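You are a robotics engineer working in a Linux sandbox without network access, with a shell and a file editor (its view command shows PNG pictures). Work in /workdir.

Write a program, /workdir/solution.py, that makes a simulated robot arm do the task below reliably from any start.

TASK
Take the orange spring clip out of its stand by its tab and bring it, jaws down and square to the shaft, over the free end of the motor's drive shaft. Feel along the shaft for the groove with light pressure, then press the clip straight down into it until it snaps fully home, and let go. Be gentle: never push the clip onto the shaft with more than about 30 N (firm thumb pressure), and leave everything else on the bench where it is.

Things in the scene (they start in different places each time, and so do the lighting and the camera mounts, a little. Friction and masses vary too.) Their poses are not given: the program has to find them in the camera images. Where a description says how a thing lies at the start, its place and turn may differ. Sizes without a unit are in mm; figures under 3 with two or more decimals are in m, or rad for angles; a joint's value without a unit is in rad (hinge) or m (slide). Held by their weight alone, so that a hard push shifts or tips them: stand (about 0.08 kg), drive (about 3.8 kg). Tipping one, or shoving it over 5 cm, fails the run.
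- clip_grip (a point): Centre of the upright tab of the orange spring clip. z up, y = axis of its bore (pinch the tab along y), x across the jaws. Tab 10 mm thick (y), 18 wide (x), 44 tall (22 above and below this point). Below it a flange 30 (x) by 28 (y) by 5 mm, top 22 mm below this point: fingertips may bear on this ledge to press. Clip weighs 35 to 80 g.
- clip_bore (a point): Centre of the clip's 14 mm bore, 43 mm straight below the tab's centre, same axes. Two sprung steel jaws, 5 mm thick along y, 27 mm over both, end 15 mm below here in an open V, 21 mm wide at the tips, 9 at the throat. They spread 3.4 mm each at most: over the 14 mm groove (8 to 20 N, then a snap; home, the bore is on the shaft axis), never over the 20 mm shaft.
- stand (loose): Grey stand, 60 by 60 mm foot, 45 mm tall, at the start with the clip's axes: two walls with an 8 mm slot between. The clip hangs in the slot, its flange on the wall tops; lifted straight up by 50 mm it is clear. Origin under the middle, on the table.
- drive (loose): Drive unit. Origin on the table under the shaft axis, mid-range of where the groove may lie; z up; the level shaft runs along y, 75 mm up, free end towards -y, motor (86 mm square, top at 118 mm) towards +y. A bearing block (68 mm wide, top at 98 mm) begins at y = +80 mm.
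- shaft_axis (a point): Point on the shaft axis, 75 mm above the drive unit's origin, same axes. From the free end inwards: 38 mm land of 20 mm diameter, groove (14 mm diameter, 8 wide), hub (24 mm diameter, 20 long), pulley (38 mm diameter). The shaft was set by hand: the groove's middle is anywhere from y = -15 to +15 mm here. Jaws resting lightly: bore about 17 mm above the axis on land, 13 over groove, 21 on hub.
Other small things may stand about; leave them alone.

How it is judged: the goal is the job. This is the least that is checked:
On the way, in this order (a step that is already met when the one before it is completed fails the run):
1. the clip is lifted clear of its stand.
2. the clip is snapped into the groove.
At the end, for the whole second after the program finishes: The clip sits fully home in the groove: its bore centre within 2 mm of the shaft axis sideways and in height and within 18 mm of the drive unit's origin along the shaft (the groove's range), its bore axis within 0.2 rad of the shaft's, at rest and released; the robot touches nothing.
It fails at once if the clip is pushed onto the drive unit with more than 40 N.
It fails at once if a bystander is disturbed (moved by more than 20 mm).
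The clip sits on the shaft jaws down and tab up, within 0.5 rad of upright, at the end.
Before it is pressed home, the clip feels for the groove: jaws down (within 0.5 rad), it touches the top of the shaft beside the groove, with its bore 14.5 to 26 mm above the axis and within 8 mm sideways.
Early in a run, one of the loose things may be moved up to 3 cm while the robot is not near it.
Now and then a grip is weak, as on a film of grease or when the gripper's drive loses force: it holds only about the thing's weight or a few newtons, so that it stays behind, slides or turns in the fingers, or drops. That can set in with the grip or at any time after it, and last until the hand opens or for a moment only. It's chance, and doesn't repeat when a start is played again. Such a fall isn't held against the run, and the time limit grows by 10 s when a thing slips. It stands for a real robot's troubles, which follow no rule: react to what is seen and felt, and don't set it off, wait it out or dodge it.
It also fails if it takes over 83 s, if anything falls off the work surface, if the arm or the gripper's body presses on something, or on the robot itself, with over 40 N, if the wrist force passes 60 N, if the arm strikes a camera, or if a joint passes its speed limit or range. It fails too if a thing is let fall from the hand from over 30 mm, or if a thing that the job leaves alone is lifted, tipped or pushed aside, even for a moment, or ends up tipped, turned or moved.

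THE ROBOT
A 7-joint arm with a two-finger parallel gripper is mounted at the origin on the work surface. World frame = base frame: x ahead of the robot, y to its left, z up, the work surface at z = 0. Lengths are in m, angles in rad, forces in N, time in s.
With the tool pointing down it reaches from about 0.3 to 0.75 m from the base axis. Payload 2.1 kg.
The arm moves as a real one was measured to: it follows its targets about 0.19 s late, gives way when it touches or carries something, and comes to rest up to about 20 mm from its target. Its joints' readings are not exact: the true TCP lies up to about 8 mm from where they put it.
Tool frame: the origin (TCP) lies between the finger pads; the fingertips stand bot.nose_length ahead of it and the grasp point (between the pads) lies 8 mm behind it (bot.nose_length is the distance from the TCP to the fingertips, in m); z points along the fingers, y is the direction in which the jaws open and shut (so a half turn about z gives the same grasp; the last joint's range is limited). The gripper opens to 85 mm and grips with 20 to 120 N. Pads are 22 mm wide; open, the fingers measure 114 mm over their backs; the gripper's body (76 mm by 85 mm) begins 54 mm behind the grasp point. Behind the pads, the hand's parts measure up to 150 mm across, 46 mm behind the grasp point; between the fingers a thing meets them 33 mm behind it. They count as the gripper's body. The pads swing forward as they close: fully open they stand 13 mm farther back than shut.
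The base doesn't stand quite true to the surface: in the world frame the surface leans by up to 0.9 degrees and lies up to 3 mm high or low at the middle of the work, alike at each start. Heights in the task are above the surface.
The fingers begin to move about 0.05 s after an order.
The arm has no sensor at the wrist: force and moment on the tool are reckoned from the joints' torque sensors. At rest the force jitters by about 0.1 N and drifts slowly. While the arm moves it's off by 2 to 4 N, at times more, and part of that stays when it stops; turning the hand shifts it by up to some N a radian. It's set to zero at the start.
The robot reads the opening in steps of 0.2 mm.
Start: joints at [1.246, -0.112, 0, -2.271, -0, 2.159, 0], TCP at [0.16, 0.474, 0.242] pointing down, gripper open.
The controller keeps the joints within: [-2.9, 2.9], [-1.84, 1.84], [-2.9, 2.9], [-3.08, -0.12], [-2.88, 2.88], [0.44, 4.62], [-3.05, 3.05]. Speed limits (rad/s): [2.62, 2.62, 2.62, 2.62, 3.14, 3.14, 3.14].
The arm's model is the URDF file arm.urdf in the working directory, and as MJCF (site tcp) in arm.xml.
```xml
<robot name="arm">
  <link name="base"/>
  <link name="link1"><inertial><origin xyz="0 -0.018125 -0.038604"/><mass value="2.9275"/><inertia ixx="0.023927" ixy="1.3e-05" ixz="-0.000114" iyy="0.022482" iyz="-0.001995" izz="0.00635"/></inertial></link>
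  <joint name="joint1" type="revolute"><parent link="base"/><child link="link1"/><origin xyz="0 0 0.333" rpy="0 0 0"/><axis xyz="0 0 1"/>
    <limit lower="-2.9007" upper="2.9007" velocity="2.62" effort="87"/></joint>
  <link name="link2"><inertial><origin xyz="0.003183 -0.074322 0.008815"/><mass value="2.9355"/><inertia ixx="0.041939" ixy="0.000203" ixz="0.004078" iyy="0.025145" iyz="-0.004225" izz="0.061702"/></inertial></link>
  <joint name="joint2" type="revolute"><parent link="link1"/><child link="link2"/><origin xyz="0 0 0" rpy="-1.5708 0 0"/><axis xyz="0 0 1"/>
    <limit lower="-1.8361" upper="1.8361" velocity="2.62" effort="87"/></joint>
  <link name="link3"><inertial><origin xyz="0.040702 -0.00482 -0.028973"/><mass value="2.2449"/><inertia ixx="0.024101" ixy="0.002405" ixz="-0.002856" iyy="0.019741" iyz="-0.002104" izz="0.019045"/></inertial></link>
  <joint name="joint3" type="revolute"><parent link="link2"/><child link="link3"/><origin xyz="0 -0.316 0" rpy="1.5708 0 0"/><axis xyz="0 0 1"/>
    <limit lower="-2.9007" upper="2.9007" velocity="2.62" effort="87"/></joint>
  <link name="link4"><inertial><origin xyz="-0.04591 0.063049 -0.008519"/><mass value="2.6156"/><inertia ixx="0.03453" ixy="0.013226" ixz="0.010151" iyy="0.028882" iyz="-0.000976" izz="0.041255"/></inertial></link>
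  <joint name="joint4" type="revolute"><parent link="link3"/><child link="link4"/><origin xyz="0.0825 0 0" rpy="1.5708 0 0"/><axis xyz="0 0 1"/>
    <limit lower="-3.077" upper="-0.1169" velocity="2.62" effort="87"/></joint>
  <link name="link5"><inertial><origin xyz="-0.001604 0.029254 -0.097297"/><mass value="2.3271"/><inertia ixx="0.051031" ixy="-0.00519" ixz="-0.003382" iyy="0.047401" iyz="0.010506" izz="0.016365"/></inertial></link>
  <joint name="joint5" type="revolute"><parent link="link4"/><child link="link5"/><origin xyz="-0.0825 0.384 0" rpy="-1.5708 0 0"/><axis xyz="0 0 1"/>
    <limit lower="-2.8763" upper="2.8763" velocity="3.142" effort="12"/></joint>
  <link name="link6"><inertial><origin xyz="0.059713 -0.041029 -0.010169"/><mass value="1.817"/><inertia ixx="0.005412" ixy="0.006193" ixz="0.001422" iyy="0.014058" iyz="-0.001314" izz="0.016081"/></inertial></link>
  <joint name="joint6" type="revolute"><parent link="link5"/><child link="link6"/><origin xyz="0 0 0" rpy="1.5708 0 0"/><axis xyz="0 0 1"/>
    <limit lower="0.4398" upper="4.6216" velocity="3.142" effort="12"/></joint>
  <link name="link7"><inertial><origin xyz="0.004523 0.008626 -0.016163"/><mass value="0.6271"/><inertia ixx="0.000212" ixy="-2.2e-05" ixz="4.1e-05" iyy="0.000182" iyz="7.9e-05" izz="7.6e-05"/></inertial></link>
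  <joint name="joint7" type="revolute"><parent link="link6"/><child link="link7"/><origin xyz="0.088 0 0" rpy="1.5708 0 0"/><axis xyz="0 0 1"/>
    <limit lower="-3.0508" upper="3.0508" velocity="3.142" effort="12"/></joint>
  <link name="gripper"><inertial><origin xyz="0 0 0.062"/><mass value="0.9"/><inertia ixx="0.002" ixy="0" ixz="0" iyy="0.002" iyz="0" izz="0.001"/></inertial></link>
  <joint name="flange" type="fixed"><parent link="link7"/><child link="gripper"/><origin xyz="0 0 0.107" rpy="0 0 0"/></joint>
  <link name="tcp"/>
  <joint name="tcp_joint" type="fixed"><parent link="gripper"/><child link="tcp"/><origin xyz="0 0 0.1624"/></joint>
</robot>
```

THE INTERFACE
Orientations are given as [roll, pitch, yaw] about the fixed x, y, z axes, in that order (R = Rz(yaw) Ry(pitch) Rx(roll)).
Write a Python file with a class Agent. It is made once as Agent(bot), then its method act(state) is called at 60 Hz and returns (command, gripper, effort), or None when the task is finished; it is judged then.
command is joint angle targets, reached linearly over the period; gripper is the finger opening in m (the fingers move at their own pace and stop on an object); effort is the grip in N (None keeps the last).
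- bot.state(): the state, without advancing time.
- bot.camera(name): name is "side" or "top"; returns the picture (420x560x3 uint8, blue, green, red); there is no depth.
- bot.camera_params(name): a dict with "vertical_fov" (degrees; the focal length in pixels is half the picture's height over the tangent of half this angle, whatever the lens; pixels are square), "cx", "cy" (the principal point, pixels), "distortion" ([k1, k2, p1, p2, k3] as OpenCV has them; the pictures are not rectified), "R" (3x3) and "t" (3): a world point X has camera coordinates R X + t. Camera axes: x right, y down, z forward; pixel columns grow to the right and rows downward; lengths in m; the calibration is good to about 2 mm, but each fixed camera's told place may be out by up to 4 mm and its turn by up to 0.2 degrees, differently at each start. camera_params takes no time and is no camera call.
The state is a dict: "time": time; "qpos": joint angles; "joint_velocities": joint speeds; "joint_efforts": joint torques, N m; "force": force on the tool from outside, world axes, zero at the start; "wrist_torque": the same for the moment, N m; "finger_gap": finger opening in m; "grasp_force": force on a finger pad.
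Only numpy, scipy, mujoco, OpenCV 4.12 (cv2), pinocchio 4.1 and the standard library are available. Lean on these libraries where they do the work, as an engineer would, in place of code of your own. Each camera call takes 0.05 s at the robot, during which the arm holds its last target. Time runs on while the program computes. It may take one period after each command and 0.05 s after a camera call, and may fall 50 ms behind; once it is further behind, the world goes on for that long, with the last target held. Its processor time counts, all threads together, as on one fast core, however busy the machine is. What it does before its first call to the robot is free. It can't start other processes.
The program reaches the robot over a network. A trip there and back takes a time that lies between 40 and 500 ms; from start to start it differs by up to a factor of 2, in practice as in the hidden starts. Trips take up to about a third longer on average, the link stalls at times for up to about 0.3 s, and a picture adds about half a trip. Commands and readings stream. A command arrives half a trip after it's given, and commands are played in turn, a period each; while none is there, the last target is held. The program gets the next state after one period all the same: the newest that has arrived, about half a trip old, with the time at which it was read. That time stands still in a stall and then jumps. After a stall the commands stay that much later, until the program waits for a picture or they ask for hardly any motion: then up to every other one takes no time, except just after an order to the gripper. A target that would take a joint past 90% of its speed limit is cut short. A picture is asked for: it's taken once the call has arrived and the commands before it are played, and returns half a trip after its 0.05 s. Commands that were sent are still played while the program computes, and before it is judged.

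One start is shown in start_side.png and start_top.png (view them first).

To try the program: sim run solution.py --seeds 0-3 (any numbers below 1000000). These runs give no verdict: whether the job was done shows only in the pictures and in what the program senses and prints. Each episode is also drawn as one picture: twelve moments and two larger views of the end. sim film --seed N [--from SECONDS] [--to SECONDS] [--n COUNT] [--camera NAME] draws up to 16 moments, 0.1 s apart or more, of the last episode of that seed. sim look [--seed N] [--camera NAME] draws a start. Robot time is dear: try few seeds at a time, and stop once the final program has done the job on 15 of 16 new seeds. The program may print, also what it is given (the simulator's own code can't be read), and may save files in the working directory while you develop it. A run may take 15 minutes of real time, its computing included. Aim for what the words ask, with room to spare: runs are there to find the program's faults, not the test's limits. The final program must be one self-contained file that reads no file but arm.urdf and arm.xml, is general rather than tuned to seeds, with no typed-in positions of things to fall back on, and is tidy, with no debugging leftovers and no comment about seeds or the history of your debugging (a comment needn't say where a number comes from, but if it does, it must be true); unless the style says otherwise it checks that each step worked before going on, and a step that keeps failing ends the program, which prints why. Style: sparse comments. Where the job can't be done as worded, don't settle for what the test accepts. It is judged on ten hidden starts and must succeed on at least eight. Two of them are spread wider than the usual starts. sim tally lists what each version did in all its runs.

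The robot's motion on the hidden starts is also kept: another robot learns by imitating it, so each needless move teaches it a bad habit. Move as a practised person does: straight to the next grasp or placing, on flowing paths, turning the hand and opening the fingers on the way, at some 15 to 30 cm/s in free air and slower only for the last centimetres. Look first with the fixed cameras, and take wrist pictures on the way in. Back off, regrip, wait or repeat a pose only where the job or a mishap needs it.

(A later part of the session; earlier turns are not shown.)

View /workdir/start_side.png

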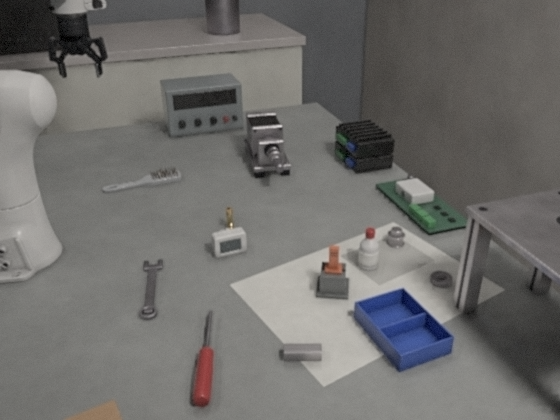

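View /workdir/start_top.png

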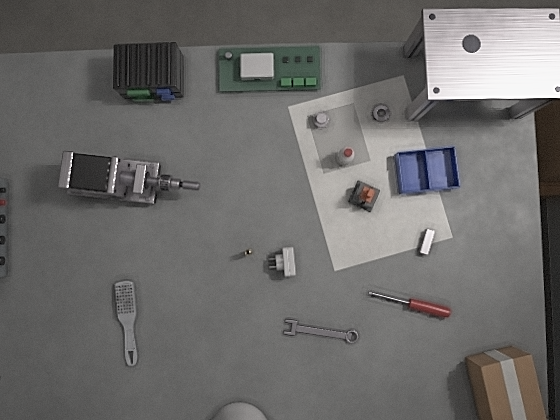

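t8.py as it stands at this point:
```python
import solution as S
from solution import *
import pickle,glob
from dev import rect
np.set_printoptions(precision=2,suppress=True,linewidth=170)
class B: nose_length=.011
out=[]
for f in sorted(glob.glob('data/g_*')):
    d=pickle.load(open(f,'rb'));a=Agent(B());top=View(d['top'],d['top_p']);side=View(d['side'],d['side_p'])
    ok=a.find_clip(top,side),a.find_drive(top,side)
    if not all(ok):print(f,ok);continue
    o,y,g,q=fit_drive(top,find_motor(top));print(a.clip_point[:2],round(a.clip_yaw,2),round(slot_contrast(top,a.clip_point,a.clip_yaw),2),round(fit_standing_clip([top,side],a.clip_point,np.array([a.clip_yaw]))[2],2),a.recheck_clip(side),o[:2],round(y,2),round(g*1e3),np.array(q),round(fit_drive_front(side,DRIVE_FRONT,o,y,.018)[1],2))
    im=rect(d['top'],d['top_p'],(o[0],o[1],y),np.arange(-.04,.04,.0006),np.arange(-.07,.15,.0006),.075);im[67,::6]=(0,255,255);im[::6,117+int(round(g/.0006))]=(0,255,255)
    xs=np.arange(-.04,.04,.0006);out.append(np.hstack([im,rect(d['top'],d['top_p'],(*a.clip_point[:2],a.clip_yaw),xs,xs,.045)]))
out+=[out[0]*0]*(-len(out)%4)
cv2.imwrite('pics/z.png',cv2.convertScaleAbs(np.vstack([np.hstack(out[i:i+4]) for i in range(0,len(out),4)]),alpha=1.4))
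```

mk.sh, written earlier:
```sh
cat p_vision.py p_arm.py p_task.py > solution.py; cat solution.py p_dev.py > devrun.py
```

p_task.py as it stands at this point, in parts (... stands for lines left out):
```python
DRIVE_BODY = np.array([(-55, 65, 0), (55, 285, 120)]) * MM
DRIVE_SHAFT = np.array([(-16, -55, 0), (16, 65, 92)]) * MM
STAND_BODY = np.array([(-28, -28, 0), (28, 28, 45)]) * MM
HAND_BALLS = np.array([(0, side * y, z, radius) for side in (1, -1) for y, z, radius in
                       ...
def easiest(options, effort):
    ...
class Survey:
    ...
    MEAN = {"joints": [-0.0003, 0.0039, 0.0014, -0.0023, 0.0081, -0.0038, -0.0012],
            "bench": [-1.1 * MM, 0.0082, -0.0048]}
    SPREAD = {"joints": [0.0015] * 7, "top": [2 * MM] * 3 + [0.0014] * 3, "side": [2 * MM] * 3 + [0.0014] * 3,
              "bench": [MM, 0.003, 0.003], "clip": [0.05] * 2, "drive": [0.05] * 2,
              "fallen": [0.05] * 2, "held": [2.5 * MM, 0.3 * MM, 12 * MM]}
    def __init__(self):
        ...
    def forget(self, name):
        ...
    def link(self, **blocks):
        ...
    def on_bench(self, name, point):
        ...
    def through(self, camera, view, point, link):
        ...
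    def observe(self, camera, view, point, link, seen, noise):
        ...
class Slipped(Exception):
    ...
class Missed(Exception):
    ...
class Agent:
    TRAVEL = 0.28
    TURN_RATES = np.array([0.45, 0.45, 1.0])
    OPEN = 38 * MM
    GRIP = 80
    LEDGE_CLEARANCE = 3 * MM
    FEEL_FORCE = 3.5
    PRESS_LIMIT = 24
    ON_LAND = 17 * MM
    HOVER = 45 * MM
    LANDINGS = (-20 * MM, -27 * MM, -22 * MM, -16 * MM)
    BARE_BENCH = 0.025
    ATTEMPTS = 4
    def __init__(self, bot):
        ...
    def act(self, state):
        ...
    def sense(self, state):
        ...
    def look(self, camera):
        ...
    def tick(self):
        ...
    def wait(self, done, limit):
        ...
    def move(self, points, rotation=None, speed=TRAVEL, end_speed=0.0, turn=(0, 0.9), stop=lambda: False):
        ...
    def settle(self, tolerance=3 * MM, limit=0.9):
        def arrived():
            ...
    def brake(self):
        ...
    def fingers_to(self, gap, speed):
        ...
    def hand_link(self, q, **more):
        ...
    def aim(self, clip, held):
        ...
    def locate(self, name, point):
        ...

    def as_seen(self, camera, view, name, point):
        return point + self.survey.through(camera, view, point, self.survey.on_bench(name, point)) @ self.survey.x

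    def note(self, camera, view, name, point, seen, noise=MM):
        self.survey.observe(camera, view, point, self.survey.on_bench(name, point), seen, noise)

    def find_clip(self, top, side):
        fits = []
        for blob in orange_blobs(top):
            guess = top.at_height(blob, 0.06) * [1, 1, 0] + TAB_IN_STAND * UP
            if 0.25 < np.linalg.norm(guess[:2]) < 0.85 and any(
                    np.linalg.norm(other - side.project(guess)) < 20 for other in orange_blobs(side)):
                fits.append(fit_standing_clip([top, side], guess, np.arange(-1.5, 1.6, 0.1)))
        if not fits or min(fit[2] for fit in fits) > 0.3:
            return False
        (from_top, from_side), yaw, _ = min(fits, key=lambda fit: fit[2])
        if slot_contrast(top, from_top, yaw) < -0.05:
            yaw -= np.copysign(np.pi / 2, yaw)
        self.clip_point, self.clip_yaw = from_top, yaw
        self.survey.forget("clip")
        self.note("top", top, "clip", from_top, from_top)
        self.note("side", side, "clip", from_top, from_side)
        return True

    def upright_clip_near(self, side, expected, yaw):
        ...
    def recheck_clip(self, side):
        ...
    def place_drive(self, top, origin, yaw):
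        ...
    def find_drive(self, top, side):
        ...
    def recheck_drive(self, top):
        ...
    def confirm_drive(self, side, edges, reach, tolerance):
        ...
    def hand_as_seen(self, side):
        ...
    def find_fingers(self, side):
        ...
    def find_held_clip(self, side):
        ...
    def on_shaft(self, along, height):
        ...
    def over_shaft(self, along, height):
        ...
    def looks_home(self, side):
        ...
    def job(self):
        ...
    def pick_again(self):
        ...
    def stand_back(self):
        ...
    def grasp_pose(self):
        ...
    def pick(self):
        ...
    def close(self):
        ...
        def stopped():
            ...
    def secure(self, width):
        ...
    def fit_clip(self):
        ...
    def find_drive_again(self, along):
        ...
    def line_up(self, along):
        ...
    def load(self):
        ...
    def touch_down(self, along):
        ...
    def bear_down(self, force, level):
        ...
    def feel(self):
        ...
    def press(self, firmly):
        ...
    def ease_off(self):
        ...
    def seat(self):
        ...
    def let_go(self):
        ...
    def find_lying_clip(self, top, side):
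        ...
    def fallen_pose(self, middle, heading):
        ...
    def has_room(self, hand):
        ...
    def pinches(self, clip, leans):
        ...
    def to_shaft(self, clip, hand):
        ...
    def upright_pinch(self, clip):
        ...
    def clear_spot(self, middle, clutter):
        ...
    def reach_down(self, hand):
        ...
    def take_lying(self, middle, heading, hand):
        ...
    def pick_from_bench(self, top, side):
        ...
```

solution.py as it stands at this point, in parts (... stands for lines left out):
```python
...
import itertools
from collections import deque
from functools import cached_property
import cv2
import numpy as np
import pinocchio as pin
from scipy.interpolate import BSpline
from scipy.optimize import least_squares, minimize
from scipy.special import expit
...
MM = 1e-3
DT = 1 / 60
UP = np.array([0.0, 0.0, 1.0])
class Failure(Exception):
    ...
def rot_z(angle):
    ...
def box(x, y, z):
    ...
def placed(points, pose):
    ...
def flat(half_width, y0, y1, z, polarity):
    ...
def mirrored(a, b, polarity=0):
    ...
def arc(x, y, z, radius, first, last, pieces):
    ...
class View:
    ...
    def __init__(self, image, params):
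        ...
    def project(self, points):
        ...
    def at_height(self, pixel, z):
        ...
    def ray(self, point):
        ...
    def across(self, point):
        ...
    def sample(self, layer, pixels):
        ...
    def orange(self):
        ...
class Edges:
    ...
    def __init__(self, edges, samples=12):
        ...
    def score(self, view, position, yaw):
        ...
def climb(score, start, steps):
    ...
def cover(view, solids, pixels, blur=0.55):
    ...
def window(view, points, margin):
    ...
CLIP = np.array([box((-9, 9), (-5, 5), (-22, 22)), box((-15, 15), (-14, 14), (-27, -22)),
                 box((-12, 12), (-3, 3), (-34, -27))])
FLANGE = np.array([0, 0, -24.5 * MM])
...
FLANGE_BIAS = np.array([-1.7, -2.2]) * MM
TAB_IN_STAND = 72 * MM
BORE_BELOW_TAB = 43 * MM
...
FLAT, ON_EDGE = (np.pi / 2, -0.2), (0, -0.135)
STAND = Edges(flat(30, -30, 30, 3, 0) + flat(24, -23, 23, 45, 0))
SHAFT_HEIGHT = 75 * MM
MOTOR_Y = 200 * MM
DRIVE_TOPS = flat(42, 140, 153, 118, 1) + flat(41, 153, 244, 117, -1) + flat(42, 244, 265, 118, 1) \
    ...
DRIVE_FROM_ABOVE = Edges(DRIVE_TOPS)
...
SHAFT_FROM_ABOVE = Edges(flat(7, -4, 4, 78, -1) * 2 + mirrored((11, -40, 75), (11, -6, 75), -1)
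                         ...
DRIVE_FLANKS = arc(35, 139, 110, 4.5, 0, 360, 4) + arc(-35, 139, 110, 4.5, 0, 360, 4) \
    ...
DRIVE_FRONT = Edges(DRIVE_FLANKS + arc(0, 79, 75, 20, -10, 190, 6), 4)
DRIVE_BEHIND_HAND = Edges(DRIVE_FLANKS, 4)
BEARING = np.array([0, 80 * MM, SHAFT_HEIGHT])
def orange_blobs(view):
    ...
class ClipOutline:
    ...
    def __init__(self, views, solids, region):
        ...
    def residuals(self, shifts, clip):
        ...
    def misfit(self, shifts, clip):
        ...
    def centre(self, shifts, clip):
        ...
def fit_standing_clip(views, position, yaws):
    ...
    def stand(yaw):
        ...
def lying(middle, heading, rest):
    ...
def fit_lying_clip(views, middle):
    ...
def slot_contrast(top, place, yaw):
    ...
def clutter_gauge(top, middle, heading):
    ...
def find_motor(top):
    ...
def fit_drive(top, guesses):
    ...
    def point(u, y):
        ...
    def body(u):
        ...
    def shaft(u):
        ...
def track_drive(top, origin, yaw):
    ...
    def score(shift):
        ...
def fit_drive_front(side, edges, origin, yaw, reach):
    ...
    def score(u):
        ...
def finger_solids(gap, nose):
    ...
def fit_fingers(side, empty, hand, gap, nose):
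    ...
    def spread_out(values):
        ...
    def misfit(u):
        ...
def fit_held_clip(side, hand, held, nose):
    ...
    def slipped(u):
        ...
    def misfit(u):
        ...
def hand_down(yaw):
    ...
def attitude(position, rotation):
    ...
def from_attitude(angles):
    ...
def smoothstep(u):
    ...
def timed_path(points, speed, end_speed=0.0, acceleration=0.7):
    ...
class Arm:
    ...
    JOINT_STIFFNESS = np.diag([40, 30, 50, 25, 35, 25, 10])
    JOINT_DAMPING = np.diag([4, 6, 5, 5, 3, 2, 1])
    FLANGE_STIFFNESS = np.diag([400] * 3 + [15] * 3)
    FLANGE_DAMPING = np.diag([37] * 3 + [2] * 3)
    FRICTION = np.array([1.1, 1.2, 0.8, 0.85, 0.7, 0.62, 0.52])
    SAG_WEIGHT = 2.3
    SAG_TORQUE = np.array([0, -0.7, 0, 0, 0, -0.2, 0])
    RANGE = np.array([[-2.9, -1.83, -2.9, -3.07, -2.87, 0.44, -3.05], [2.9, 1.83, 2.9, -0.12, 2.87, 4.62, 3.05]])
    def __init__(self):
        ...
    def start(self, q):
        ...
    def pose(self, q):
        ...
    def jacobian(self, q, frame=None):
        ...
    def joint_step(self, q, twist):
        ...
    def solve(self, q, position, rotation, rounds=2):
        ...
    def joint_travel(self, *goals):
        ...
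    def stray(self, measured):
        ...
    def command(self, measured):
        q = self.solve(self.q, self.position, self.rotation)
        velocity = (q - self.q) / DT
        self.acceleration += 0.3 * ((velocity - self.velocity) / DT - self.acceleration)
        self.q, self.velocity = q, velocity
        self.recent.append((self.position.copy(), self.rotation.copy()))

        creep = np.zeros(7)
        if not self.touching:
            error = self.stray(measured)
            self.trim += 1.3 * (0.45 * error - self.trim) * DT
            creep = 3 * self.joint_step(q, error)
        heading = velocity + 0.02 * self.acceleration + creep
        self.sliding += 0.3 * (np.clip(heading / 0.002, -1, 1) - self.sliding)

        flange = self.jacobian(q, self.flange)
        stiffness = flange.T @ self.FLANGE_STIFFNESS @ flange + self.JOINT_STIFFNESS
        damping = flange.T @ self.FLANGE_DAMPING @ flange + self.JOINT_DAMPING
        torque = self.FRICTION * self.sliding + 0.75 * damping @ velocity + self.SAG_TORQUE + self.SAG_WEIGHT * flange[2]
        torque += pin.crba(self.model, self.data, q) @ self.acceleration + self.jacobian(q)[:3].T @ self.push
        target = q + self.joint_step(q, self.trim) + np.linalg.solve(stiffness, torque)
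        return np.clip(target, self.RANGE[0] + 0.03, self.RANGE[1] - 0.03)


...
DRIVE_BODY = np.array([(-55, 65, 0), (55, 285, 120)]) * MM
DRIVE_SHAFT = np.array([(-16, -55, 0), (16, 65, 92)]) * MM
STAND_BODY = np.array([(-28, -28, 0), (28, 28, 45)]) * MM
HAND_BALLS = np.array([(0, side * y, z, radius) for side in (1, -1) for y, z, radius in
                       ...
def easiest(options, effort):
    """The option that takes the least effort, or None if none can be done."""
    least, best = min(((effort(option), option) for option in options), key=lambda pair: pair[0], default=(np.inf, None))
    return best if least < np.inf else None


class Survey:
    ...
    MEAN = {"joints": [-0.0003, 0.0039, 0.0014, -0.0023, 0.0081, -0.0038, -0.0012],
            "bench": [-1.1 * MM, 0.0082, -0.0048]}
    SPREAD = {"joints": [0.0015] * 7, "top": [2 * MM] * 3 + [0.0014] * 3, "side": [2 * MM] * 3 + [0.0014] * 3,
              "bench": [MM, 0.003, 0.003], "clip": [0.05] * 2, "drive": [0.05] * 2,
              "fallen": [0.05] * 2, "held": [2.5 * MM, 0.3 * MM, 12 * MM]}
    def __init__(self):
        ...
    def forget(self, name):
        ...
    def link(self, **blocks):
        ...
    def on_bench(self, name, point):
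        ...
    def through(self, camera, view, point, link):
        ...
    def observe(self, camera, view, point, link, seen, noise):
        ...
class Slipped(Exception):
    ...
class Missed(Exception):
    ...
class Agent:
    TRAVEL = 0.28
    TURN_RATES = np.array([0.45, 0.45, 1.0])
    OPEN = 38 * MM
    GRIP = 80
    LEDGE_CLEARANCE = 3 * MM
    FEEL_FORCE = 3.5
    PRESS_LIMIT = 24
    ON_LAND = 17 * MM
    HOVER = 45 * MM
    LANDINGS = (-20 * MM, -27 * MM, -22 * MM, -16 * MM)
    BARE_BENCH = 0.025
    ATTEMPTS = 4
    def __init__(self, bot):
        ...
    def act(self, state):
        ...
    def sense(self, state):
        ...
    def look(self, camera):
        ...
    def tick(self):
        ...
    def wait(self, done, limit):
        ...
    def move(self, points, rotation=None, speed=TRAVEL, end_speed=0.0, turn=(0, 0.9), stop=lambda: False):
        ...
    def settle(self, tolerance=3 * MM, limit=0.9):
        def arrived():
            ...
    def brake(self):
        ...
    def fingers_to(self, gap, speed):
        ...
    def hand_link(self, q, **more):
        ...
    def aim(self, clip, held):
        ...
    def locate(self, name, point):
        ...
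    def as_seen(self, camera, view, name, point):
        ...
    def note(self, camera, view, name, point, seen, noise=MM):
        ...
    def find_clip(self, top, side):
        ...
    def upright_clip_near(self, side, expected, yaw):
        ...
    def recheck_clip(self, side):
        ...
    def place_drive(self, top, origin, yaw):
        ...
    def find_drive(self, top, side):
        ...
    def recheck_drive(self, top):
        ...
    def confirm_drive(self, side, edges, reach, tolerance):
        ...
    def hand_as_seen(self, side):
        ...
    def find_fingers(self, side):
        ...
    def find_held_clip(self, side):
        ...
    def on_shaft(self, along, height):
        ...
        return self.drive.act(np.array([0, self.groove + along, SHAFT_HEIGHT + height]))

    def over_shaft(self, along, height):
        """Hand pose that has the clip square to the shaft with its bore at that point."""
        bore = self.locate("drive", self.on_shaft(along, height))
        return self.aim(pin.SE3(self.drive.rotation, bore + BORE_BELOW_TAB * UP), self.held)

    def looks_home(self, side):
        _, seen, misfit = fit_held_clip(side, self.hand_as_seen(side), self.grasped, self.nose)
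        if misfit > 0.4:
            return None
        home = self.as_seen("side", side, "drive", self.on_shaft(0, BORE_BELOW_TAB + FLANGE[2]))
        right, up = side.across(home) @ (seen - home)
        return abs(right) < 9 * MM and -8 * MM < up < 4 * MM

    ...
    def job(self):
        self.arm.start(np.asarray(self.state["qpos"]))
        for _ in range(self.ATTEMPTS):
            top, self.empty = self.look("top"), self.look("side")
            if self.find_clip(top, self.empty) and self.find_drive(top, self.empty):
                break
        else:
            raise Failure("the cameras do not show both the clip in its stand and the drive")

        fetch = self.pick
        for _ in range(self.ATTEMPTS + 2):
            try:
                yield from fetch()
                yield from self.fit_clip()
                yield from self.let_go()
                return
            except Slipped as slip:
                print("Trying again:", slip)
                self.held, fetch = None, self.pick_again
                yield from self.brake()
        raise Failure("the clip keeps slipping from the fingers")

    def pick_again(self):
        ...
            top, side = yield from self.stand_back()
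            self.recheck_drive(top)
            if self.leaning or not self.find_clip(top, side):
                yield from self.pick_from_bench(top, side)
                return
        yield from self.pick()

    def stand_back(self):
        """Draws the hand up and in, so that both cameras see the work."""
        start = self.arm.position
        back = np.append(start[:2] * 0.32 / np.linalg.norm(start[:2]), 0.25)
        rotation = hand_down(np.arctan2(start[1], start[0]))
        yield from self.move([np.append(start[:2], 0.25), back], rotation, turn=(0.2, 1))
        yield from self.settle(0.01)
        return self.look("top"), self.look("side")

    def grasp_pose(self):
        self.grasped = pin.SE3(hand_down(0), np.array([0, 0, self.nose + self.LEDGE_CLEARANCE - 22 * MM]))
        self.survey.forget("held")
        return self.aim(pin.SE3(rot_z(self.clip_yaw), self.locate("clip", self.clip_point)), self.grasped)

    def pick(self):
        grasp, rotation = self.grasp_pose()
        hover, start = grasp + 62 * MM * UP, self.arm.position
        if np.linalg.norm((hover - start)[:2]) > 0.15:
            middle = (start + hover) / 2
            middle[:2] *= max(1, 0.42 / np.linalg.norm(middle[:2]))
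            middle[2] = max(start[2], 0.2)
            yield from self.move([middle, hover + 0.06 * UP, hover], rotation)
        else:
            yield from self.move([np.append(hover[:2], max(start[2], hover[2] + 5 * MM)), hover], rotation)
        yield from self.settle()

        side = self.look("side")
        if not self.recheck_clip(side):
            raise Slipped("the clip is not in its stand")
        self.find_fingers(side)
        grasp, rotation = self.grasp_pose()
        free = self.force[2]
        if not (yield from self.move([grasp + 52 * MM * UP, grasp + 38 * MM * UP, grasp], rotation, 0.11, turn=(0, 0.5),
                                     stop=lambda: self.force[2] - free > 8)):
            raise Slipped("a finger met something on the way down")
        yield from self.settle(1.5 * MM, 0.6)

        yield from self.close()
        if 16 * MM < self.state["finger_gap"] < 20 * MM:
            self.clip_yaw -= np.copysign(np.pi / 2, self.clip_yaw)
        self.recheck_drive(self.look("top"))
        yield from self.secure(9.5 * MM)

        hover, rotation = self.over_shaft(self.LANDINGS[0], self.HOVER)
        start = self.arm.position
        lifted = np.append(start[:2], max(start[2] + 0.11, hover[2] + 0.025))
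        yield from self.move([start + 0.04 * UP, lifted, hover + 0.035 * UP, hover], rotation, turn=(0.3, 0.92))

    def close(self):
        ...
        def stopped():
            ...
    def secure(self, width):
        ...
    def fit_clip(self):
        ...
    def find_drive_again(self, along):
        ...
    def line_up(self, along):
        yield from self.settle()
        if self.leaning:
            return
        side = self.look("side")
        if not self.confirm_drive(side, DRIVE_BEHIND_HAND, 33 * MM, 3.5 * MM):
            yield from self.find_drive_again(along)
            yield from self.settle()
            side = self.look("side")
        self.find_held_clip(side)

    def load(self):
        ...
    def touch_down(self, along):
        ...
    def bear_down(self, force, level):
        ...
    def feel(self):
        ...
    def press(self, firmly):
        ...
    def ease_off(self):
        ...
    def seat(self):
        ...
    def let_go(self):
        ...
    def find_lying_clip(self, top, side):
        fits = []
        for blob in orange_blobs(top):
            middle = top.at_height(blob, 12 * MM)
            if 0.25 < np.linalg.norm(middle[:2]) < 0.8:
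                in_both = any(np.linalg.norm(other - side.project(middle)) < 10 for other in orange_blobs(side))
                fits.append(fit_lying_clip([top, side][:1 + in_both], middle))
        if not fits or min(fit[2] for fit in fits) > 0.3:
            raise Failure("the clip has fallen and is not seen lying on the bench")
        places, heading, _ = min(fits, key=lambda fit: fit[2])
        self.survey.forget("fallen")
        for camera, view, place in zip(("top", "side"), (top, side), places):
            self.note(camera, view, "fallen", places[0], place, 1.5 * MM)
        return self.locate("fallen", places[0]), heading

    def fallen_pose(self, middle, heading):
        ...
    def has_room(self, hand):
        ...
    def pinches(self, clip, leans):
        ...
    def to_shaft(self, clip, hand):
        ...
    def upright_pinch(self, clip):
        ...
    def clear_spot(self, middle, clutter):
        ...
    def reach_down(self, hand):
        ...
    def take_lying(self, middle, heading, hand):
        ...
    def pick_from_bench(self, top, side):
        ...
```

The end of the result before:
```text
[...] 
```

```bash
cd /workdir && python - <<'E'
s=open('p_task.py').read()
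def rep(a,b):
    global s
    assert s.count(a)==1,(s.count(a),a)
    s=s.replace(a,b)
a=s.index("        fetch = self.pick\n");b=s.index("    def stand_back")
s=s[:a]+'''        side = self.empty
        for attempt in range(self.ATTEMPTS + 2):
            try:
                yield from self.pick_again(side) if attempt else self.pick()
                yield from self.fit_clip()
                yield from self.let_go()
            except Slipped as slip:
                print("Trying again:", slip)
                yield from self.back_off()
            side = self.look("side")
            if self.stands_home(side):
                print("The clip is home.")
                return
        raise Failure("the clip keeps slipping from the fingers")

    def back_off(self):
        self.held = None
        yield from self.brake()
        yield from self.fingers_to(self.OPEN, 0.15)
        if self.arm.position[2] < 0.14:
            yield from self.move([self.arm.position + 0.065 * UP])

    def pick_again(self, side):
        """Takes the clip from wherever it has ended up."""
        if self.leaning or not self.recheck_clip(side):
            top, side = yield from self.stand_back()
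            self.recheck_drive(top)
            if self.leaning or not self.find_clip(top, side):
                yield from self.pick_from_bench(top, side)
                return
        yield from self.pick()

'''+s[b:]
rep('''        side = self.look("side")
        home = self.as_seen("side", side, "drive", self.on_shaft(0, BORE_BELOW_TAB))
        found = self.upright_clip_near(side, home, self.drive_yaw)
        if found is None or abs(side.across(home)[1] @ (found[0] - home)) > 5 * MM:
            raise Failure("the clip does not look home after letting go")
        print("The clip is home.")
''','')
rep('''    def looks_home(self, side):
''','''    def stands_home(self, side):
        home = self.as_seen("side", side, "drive", self.on_shaft(0, BORE_BELOW_TAB))
        found = self.upright_clip_near(side, home, self.drive_yaw)
        return found is not None and (abs(side.across(home) @ (found[0] - home)) < [15 * MM, 5 * MM]).all()

    def looks_home(self, side):
        """Whether the clip, still held, is as low as its home; None if the picture does not tell."""
''')
rep('raise Failure("the clip has fallen and is not seen lying on the bench")','raise Failure("the clip is seen neither home, nor in its stand, nor lying on the bench")')
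rep('''    least, best = min(((effort(option), option) for option in options), key=lambda pair: pair[0], default=(np.inf, None))
    return best if least < np.inf else None
''','''    rated = [(effort(option), option) for option in options]
    least, best = min(rated, key=lambda pair: pair[0], default=(np.inf, None))
    return best if least < np.inf else None
''')
rep('''    def pick(self):
''','''    def pick(self):
        self.gap = self.OPEN
''')
open('p_task.py','w').write(s)
s=open('p_arm.py').read()
rep('''        torque = self.FRICTION * self.sliding + 0.75 * damping @ velocity + self.SAG_TORQUE + self.SAG_WEIGHT * flange[2]
        torque += pin.crba(self.model, self.data, q) @ self.acceleration + self.jacobian(q)[:3].T @ self.push
''','''        torque = self.FRICTION * self.sliding + 0.75 * damping @ velocity
        torque += self.SAG_TORQUE + self.SAG_WEIGHT * flange[2]
        torque += pin.crba(self.model, self.data, q) @ self.acceleration + self.jacobian(q)[:3].T @ self.push
''')
open('p_arm.py','w').write(s)
E
sh mk.sh; awk 'length>120{print FILENAME": "FNR": "length}' solution.py; python t8.py | awk '{print}' | head -40
cat > t9.py <<'E'
import pickle,glob
from solution import *
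np.set_printoptions(precision=2,suppress=True,linewidth=170)
class B: nose_length=.011
for f in sorted(glob.glob('data/r_*')):
    L,P,m=pickle.load(open(f,'rb'))
    for i in range(2,len(P)-1):
        if P[i][1]=='top' and P[i+1][1]=='side' and P[i][0]==P[i+1][0] and 'pick.' not in P[i][0]:
            a=Agent(B());print(f,P[i][0],a.find_clip(View(P[i][2],P[i][3]),View(P[i+1][2],P[i+1][3])))
    a=Agent(B());print(f,'end',a.find_clip(View(P[-1][2],P[-1][3]),View(P[-2][2],P[-2][3])))
E
python t9.py
```

```text
[ 0.55 -0.19] 0.2 0.45 0.12 True [0.61 0.03] 0.22 -11 [2.41 2.37] 2.5
[ 0.55 -0.24] 0.5 0.33 0.06 True [ 0.44 -0.04] -0.12 -6 [2.53 2.01] 2.16
[ 0.52 -0.2 ] 0.2 0.35 0.05 True [0.52 0.16] -0.28 -13 [2.38 1.99] 2.34
[ 0.62 -0.31] 0.48 0.63 0.08 True [ 0.53 -0.06] 0.05 6 [2.34 2.51] 2.06
[ 0.43 -0.17] -0.02 0.39 0.06 True [0.51 0.12] 0.0 4 [2.57 2.3 ] 2.22
[ 0.58 -0.27] -0.34 0.54 0.07 True [0.48 0.08] 0.14 2 [2.26 1.88] 2.3
[ 0.56 -0.13] -0.18 0.82 0.05 True [0.61 0.05] -0.02 -15 [3.06 2.52] 2.15
[ 0.57 -0.32] 0.12 0.61 0.08 True [0.52 0.05] -0.22 5 [2.62 2.27] 2.41
[ 0.36 -0.31] -0.06 0.49 0.05 True [0.48 0.07] -0.09 8 [2.68 1.95] 2.37
[ 0.56 -0.1 ] 0.1 0.6 0.07 True [0.44 0.15] -0.1 -1 [2.57 2.6 ] 2.57
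[ 0.53 -0.29] -0.26 0.74 0.1 True [ 0.58 -0.06] 0.1 -9 [2.43 2.63] 2.44
[ 0.49 -0.19] -0.36 0.64 0.08 True [0.64 0.16] 0.01 10 [2.64 2.49] 2.2
[ 0.54 -0.29] -0.2 0.53 0.13 True [0.48 0.19] -0.29 15 [2.32 2.12] 2.25
[ 0.56 -0.28] -0.44 0.37 0.06 True [0.49 0.09] 0.07 2 [2.2  1.99] 2.32
[ 0.69 -0.16] 0.4 0.39 0.07 True [0.45 0.09] 0.12 -3 [2.55 2.15] 2.17
[ 0.41 -0.27] -0.28 0.32 0.08 True [ 0.62 -0.01] 0.2 14 [2.52 2.4 ] 2.03
[ 0.52 -0.27] -0.2 0.22 0.07 True [0.45 0.13] 0.27 0 [2.84 1.82] 2.26
[ 0.56 -0.3 ] -0.04 0.41 0.09 True [0.62 0.09] -0.16 -1 [2.49 2.22] 2.32
[ 0.56 -0.26] 0.04 0.67 0.06 True [ 0.59 -0.  ] -0.21 -8 [2.43 2.39] 2.54
[ 0.54 -0.09] -0.36 0.55 0.08 True [0.66 0.1 ] -0.08 0 [2.47 2.4 ] 1.81
[ 0.59 -0.36] 0.48 0.59 0.06 True [0.62 0.02] 0.1 -3 [2.5 2.5] 2.26
[ 0.59 -0.3 ] -0.3 0.26 0.08 True [0.57 0.1 ] 0.05 -2 [2.3  1.79] 2.16
[ 0.58 -0.25] 0.32 0.41 0.07 True [0.47 0.03] -0.19 9 [2.64 2.23] 2.49
[ 0.59 -0.29] 0.42 0.26 0.03 True [ 0.65 -0.08] -0.17 -11 [2.79 2.1 ] 2.12
[ 0.57 -0.33] -0.08 0.53 0.09 True [0.56 0.18] 0.15 -3 [2.4  2.19] 2.22
[ 0.56 -0.12] -0.16 0.59 0.04 True [0.54 0.15] -0.18 12 [2.77 1.46] 2.28
[ 0.55 -0.15] 0.06 0.47 0.05 True [0.42 0.09] 0.3 11 [2.69 2.25] 2.2
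[ 0.45 -0.2 ] -0.02 0.38 0.09 True [0.47 0.08] -0.05 12 [2.55 2.42] 2.35
[ 0.59 -0.21] -0.26 0.39 0.07 True [0.52 0.04] 0.25 5 [2.38 2.17] 2.19
[ 0.6  -0.09] 0.44 0.48 0.06 True [0.45 0.12] 0.24 -7 [2.5  2.59] 2.05
[ 0.63 -0.25] 0.16 0.52 0.08 True [0.65 0.08] -0.05 -8 [2.96 1.81] 1.97
[ 0.52 -0.24] 0.14 0.54 0.07 True [0.61 0.15] -0.21 14 [2.47 2.49] 2.16
data/r_113401065.pkl end False
data/r_149457646.pkl end False
data/r_239369766.pkl stand_back.settle False
data/r_239369766.pkl end False
data/r_270052818.pkl stand_back.settle False
data/r_270052818.pkl stand_back.settle False
data/r_270052818.pkl stand_back.settle False
data/r_270052818.pkl stand_back.settle False
data/r_270052818.pkl stand_back.settle False
data/r_270052818.pkl end False
data/r_333447606.pkl stand_back.settle False
data/r_333447606.pkl stand_back.settle False
data/r_333447606.pkl stand_back.settle False
data/r_333447606.pkl end True
data/r_355938379.pkl stand_back.settle False
data/r_355938379.pkl stand_back.settle False
data/r_355938379.pkl end True
data/r_458203764.pkl end False
data/r_458772813.pkl end False
data/r_484547710.pkl pick False
data/r_484547710.pkl end False
data/r_607799961.pkl pick False
data/r_607799961.pkl end False
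data/r_615432017.pkl stand_back.settle False
data/r_615432017.pkl stand_back.settle False
data/r_615432017.pkl stand_back.settle False
data/r_615432017.pkl stand_back.settle False
data/r_615432017.pkl stand_back.settle False
data/r_615432017.pkl end False
data/r_752565875.pkl end False
data/r_752950471.pkl stand_back.settle False
data/r_752950471.pkl stand_back.settle False
data/r_752950471.pkl end True
data/r_811979907.pkl pick False
data/r_811979907.pkl end False
data/r_871274338.pkl end False
data/r_877529481.pkl pick False
data/r_877529481.pkl end False
data/r_937095726.pkl end True
data/r_94933103.pkl pick False
data/r_94933103.pkl end False
data/r_958080752.pkl end False
```

```bash
cd /workdir && python - <<'E'
s=open('p_task.py').read()
def rep(a,b):
    global s
    assert s.count(a)==1,(s.count(a),a)
    s=s.replace(a,b)
rep('''    def find_clip(self, top, side):
''','''    def find_clip(self, top, side, around=(0, 0), reach=0.85):
''')
rep('''            if 0.25 < np.linalg.norm(guess[:2]) < 0.85 and any(
''','''            if np.linalg.norm(guess[:2]) > 0.25 and np.linalg.norm(guess[:2] - around) < reach and any(
''')
rep("not self.find_clip(top, side):","not self.find_clip(top, side, self.clip_point[:2], 0.06):")
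open('p_task.py','w').write(s)
E
sh mk.sh
cp devrun.py injrun.py; cat >> injrun.py <<'E'
_B2=Agent
class Agent(_B2):
    def find_drive(s,top,side):
        r=super().find_drive(top,side)
        if not hasattr(s,'once'):
            s.once=1; s.clip_point=s.clip_point+np.array([.018,-.02,0])
        return r
    def touch_down(s,along):
        s.td=getattr(s,'td',0)+1
        if s.td==1:
            s.groove+=0.040; yield from super().touch_down(along-0.040+0.0)
        else: yield from super().touch_down(along)
    def feel(s):
        if s.td==1:
            s.groove-=0.040
            yield from super().feel()
            raise Missed('injected')
        if s.td==2:
            raise Missed('injected 2')
        yield from super().feel()
E
sed -i 's/s.groove+=0.040; yield from super().touch_down(along-0.040+0.0)/yield from super().touch_down(along)/; /s.groove-=0.040/d' injrun.py
sim run injrun.py --seeds 24
```

```bash
cd /workdir && sed 's/^_DROP=None/_DROP=70/' devrun.py > droprun.py && sim run droprun.py --seeds 25-26
```

```text
seed 24: ran (28.42 s, 1.52 s of it while the program computed)
  peaks (forces smoothed over 0.04 s; joint_speed as a share of its limit): {'wrist_N': 7.92, 'joint_speed': 0.37}
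  printed:
    0.0 fit_standing_clip ([[399.6, -273.8], [399.0, -289.7]], 0.26, 0.065) cpu 0.10
    0.0 slot_contrast 0.44 cpu 0.00
    0.0 fit_drive (array([605.192, -26.035]), 0.004, -3.1, array([2.897, 1.798])) cpu 0.17
    0.0 fit_drive_front (array([ 2.7, -1.8]), 2.31) cpu 0.01
    4.9 fit_standing_clip ([[398.9, -290.2]], 0.26, 0.044) cpu 0.13
    4.9 fit_fingers (array([-2.5,  1.1,  0.8]), 0.039) cpu 0.14
    6.9 track_drive (array([594.9, -53.9]), 2.87) cpu 0.07
    6.9 fit_drive (array([594.926, -53.96 ]), 0.004, -3.5, array([2.865, 1.849])) cpu 0.08
    9.4 fit_drive_front (array([ 0.5, -1.6]), 1.85) cpu 0.05
    9.4 fit_held_clip (-0.0, array([-1.,  1.]), 0.036) cpu 0.16
    Trying again: injected
    13.4 fit_drive_front (array([ 1.1, -1.3]), 2.09) cpu 0.07
    13.4 fit_held_clip (0.04, array([-1.2,  1.7]), 0.044) cpu 0.14
    Trying again: injected 2
    17.8 fit_drive (array([594.899, -53.984]), 0.004, -3.4, array([2.875, 1.868])) cpu 0.12
    17.8 fit_drive_front (array([1.5, 0. ]), 2.29) cpu 0.02
    20.1 fit_drive_front (array([ 0. , -0.9]), 2.09) cpu 0.10
    20.1 fit_held_clip (0.05, array([-2.2,  1.3]), 0.045) cpu 0.16
    25.0 fit_held_clip (-0.0, array([-0.8,  1. ]), 0.034) cpu 0.17
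    25.0 home True [-1.   0.9] depth 15.9 off [-2.7 -2.6  2.9]
    The clip is home.
    26.7 fit_standing_clip ([[594.0, -69.6]], 0.16, 0.041) cpu 0.03
    log 561370788
seed 24 drawn, picture: /workdir/pics/film_69_24.png
1 run
```

```text
seed 25: ran (13.93 s, 1.48 s of it while the program computed)
  peaks (forces smoothed over 0.04 s; joint_speed as a share of its limit): {'wrist_N': 3.26, 'joint_speed': 0.37}
  printed:
    0.0 fit_standing_clip ([[398.2, -190.7], [402.4, -185.5]], -0.38, 0.052) cpu 0.15
    0.0 slot_contrast 0.39 cpu 0.00
    0.0 fit_drive (array([ 614.934, -112.008]), -0.069, 14.6, array([2.508, 2.242])) cpu 0.24
    0.0 fit_drive_front (array([ 3.5, -0.4]), 1.83) cpu 0.03
    4.2 fit_standing_clip ([[402.4, -185.6]], -0.42, 0.055) cpu 0.05
    4.2 fit_fingers (array([-2. ,  1.4,  1.6]), 0.075) cpu 0.06
    6.0 track_drive (array([ 630.2, -124.6]), 2.5) cpu 0.08
    6.0 fit_drive (array([ 630.736, -124.662]), -0.066, 14.4, array([2.5  , 2.157])) cpu 0.08
    Trying again: the clip slid out of the fingers
    Stopped: the clip has fallen where the hand cannot get at it
    11.4 track_drive (array([ 630.7, -124.7]), 2.5) cpu 0.11
    11.4 fit_drive (array([ 630.637, -124.667]), -0.067, 14.6, array([2.499, 2.155])) cpu 0.22
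    11.4 fit_lying_clip ([[590.5, -73.1, 12.0], [594.2, -66.7, 12.0]], 4.13, 0.113) cpu 0.19
    log 689240808
seed 26: ran (13.43 s, 1.77 s of it while the program computed)
  peaks (forces smoothed over 0.04 s; joint_speed as a share of its limit): {'wrist_N': 1.97, 'joint_speed': 0.37}
  printed:
    0.0 fit_standing_clip ([[548.3, -209.8], [550.8, -211.0]], 0.04, 0.068) cpu 0.12
    0.0 slot_contrast 0.47 cpu 0.00
    0.0 fit_drive (array([491.884, -69.417]), 0.123, -10.2, array([2.346, 2.222])) cpu 0.14
    0.0 fit_drive_front (array([ 0.9, -1.1]), 2.29) cpu 0.03
    4.2 fit_standing_clip ([[550.7, -211.6]], 0.08, 0.056) cpu 0.02
    4.2 fit_fingers (array([-2.9,  2.4,  2. ]), 0.15) cpu 0.03
    6.1 track_drive (array([510.4, -58.3]), 2.47) cpu 0.06
    6.1 fit_drive (array([511.163, -58.251]), 0.127, -13.6, array([2.471, 0.942])) cpu 0.08
    Trying again: the clip slid out of the fingers
    Stopped: the clip has fallen where the hand cannot get at it
    10.5 track_drive (array([510.3, -58.3]), 2.37) cpu 0.12
    10.5 fit_drive (array([511.341, -58.178]), 0.127, -9.8, array([2.362, 2.005])) cpu 0.11
    10.5 fit_lying_clip ([[581.7, -49.4, 12.0], [584.4, -48.8, 12.0]], 1.97, 0.088) cpu 0.11
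    log 789764699
seed 25 drawn, picture: /workdir/pics/film_71_25.png
seed 26 drawn, picture: /workdir/pics/film_71_26.png
2 run
```

View /workdir/pics/film_71_25.png

View /workdir/pics/film_71_26.png

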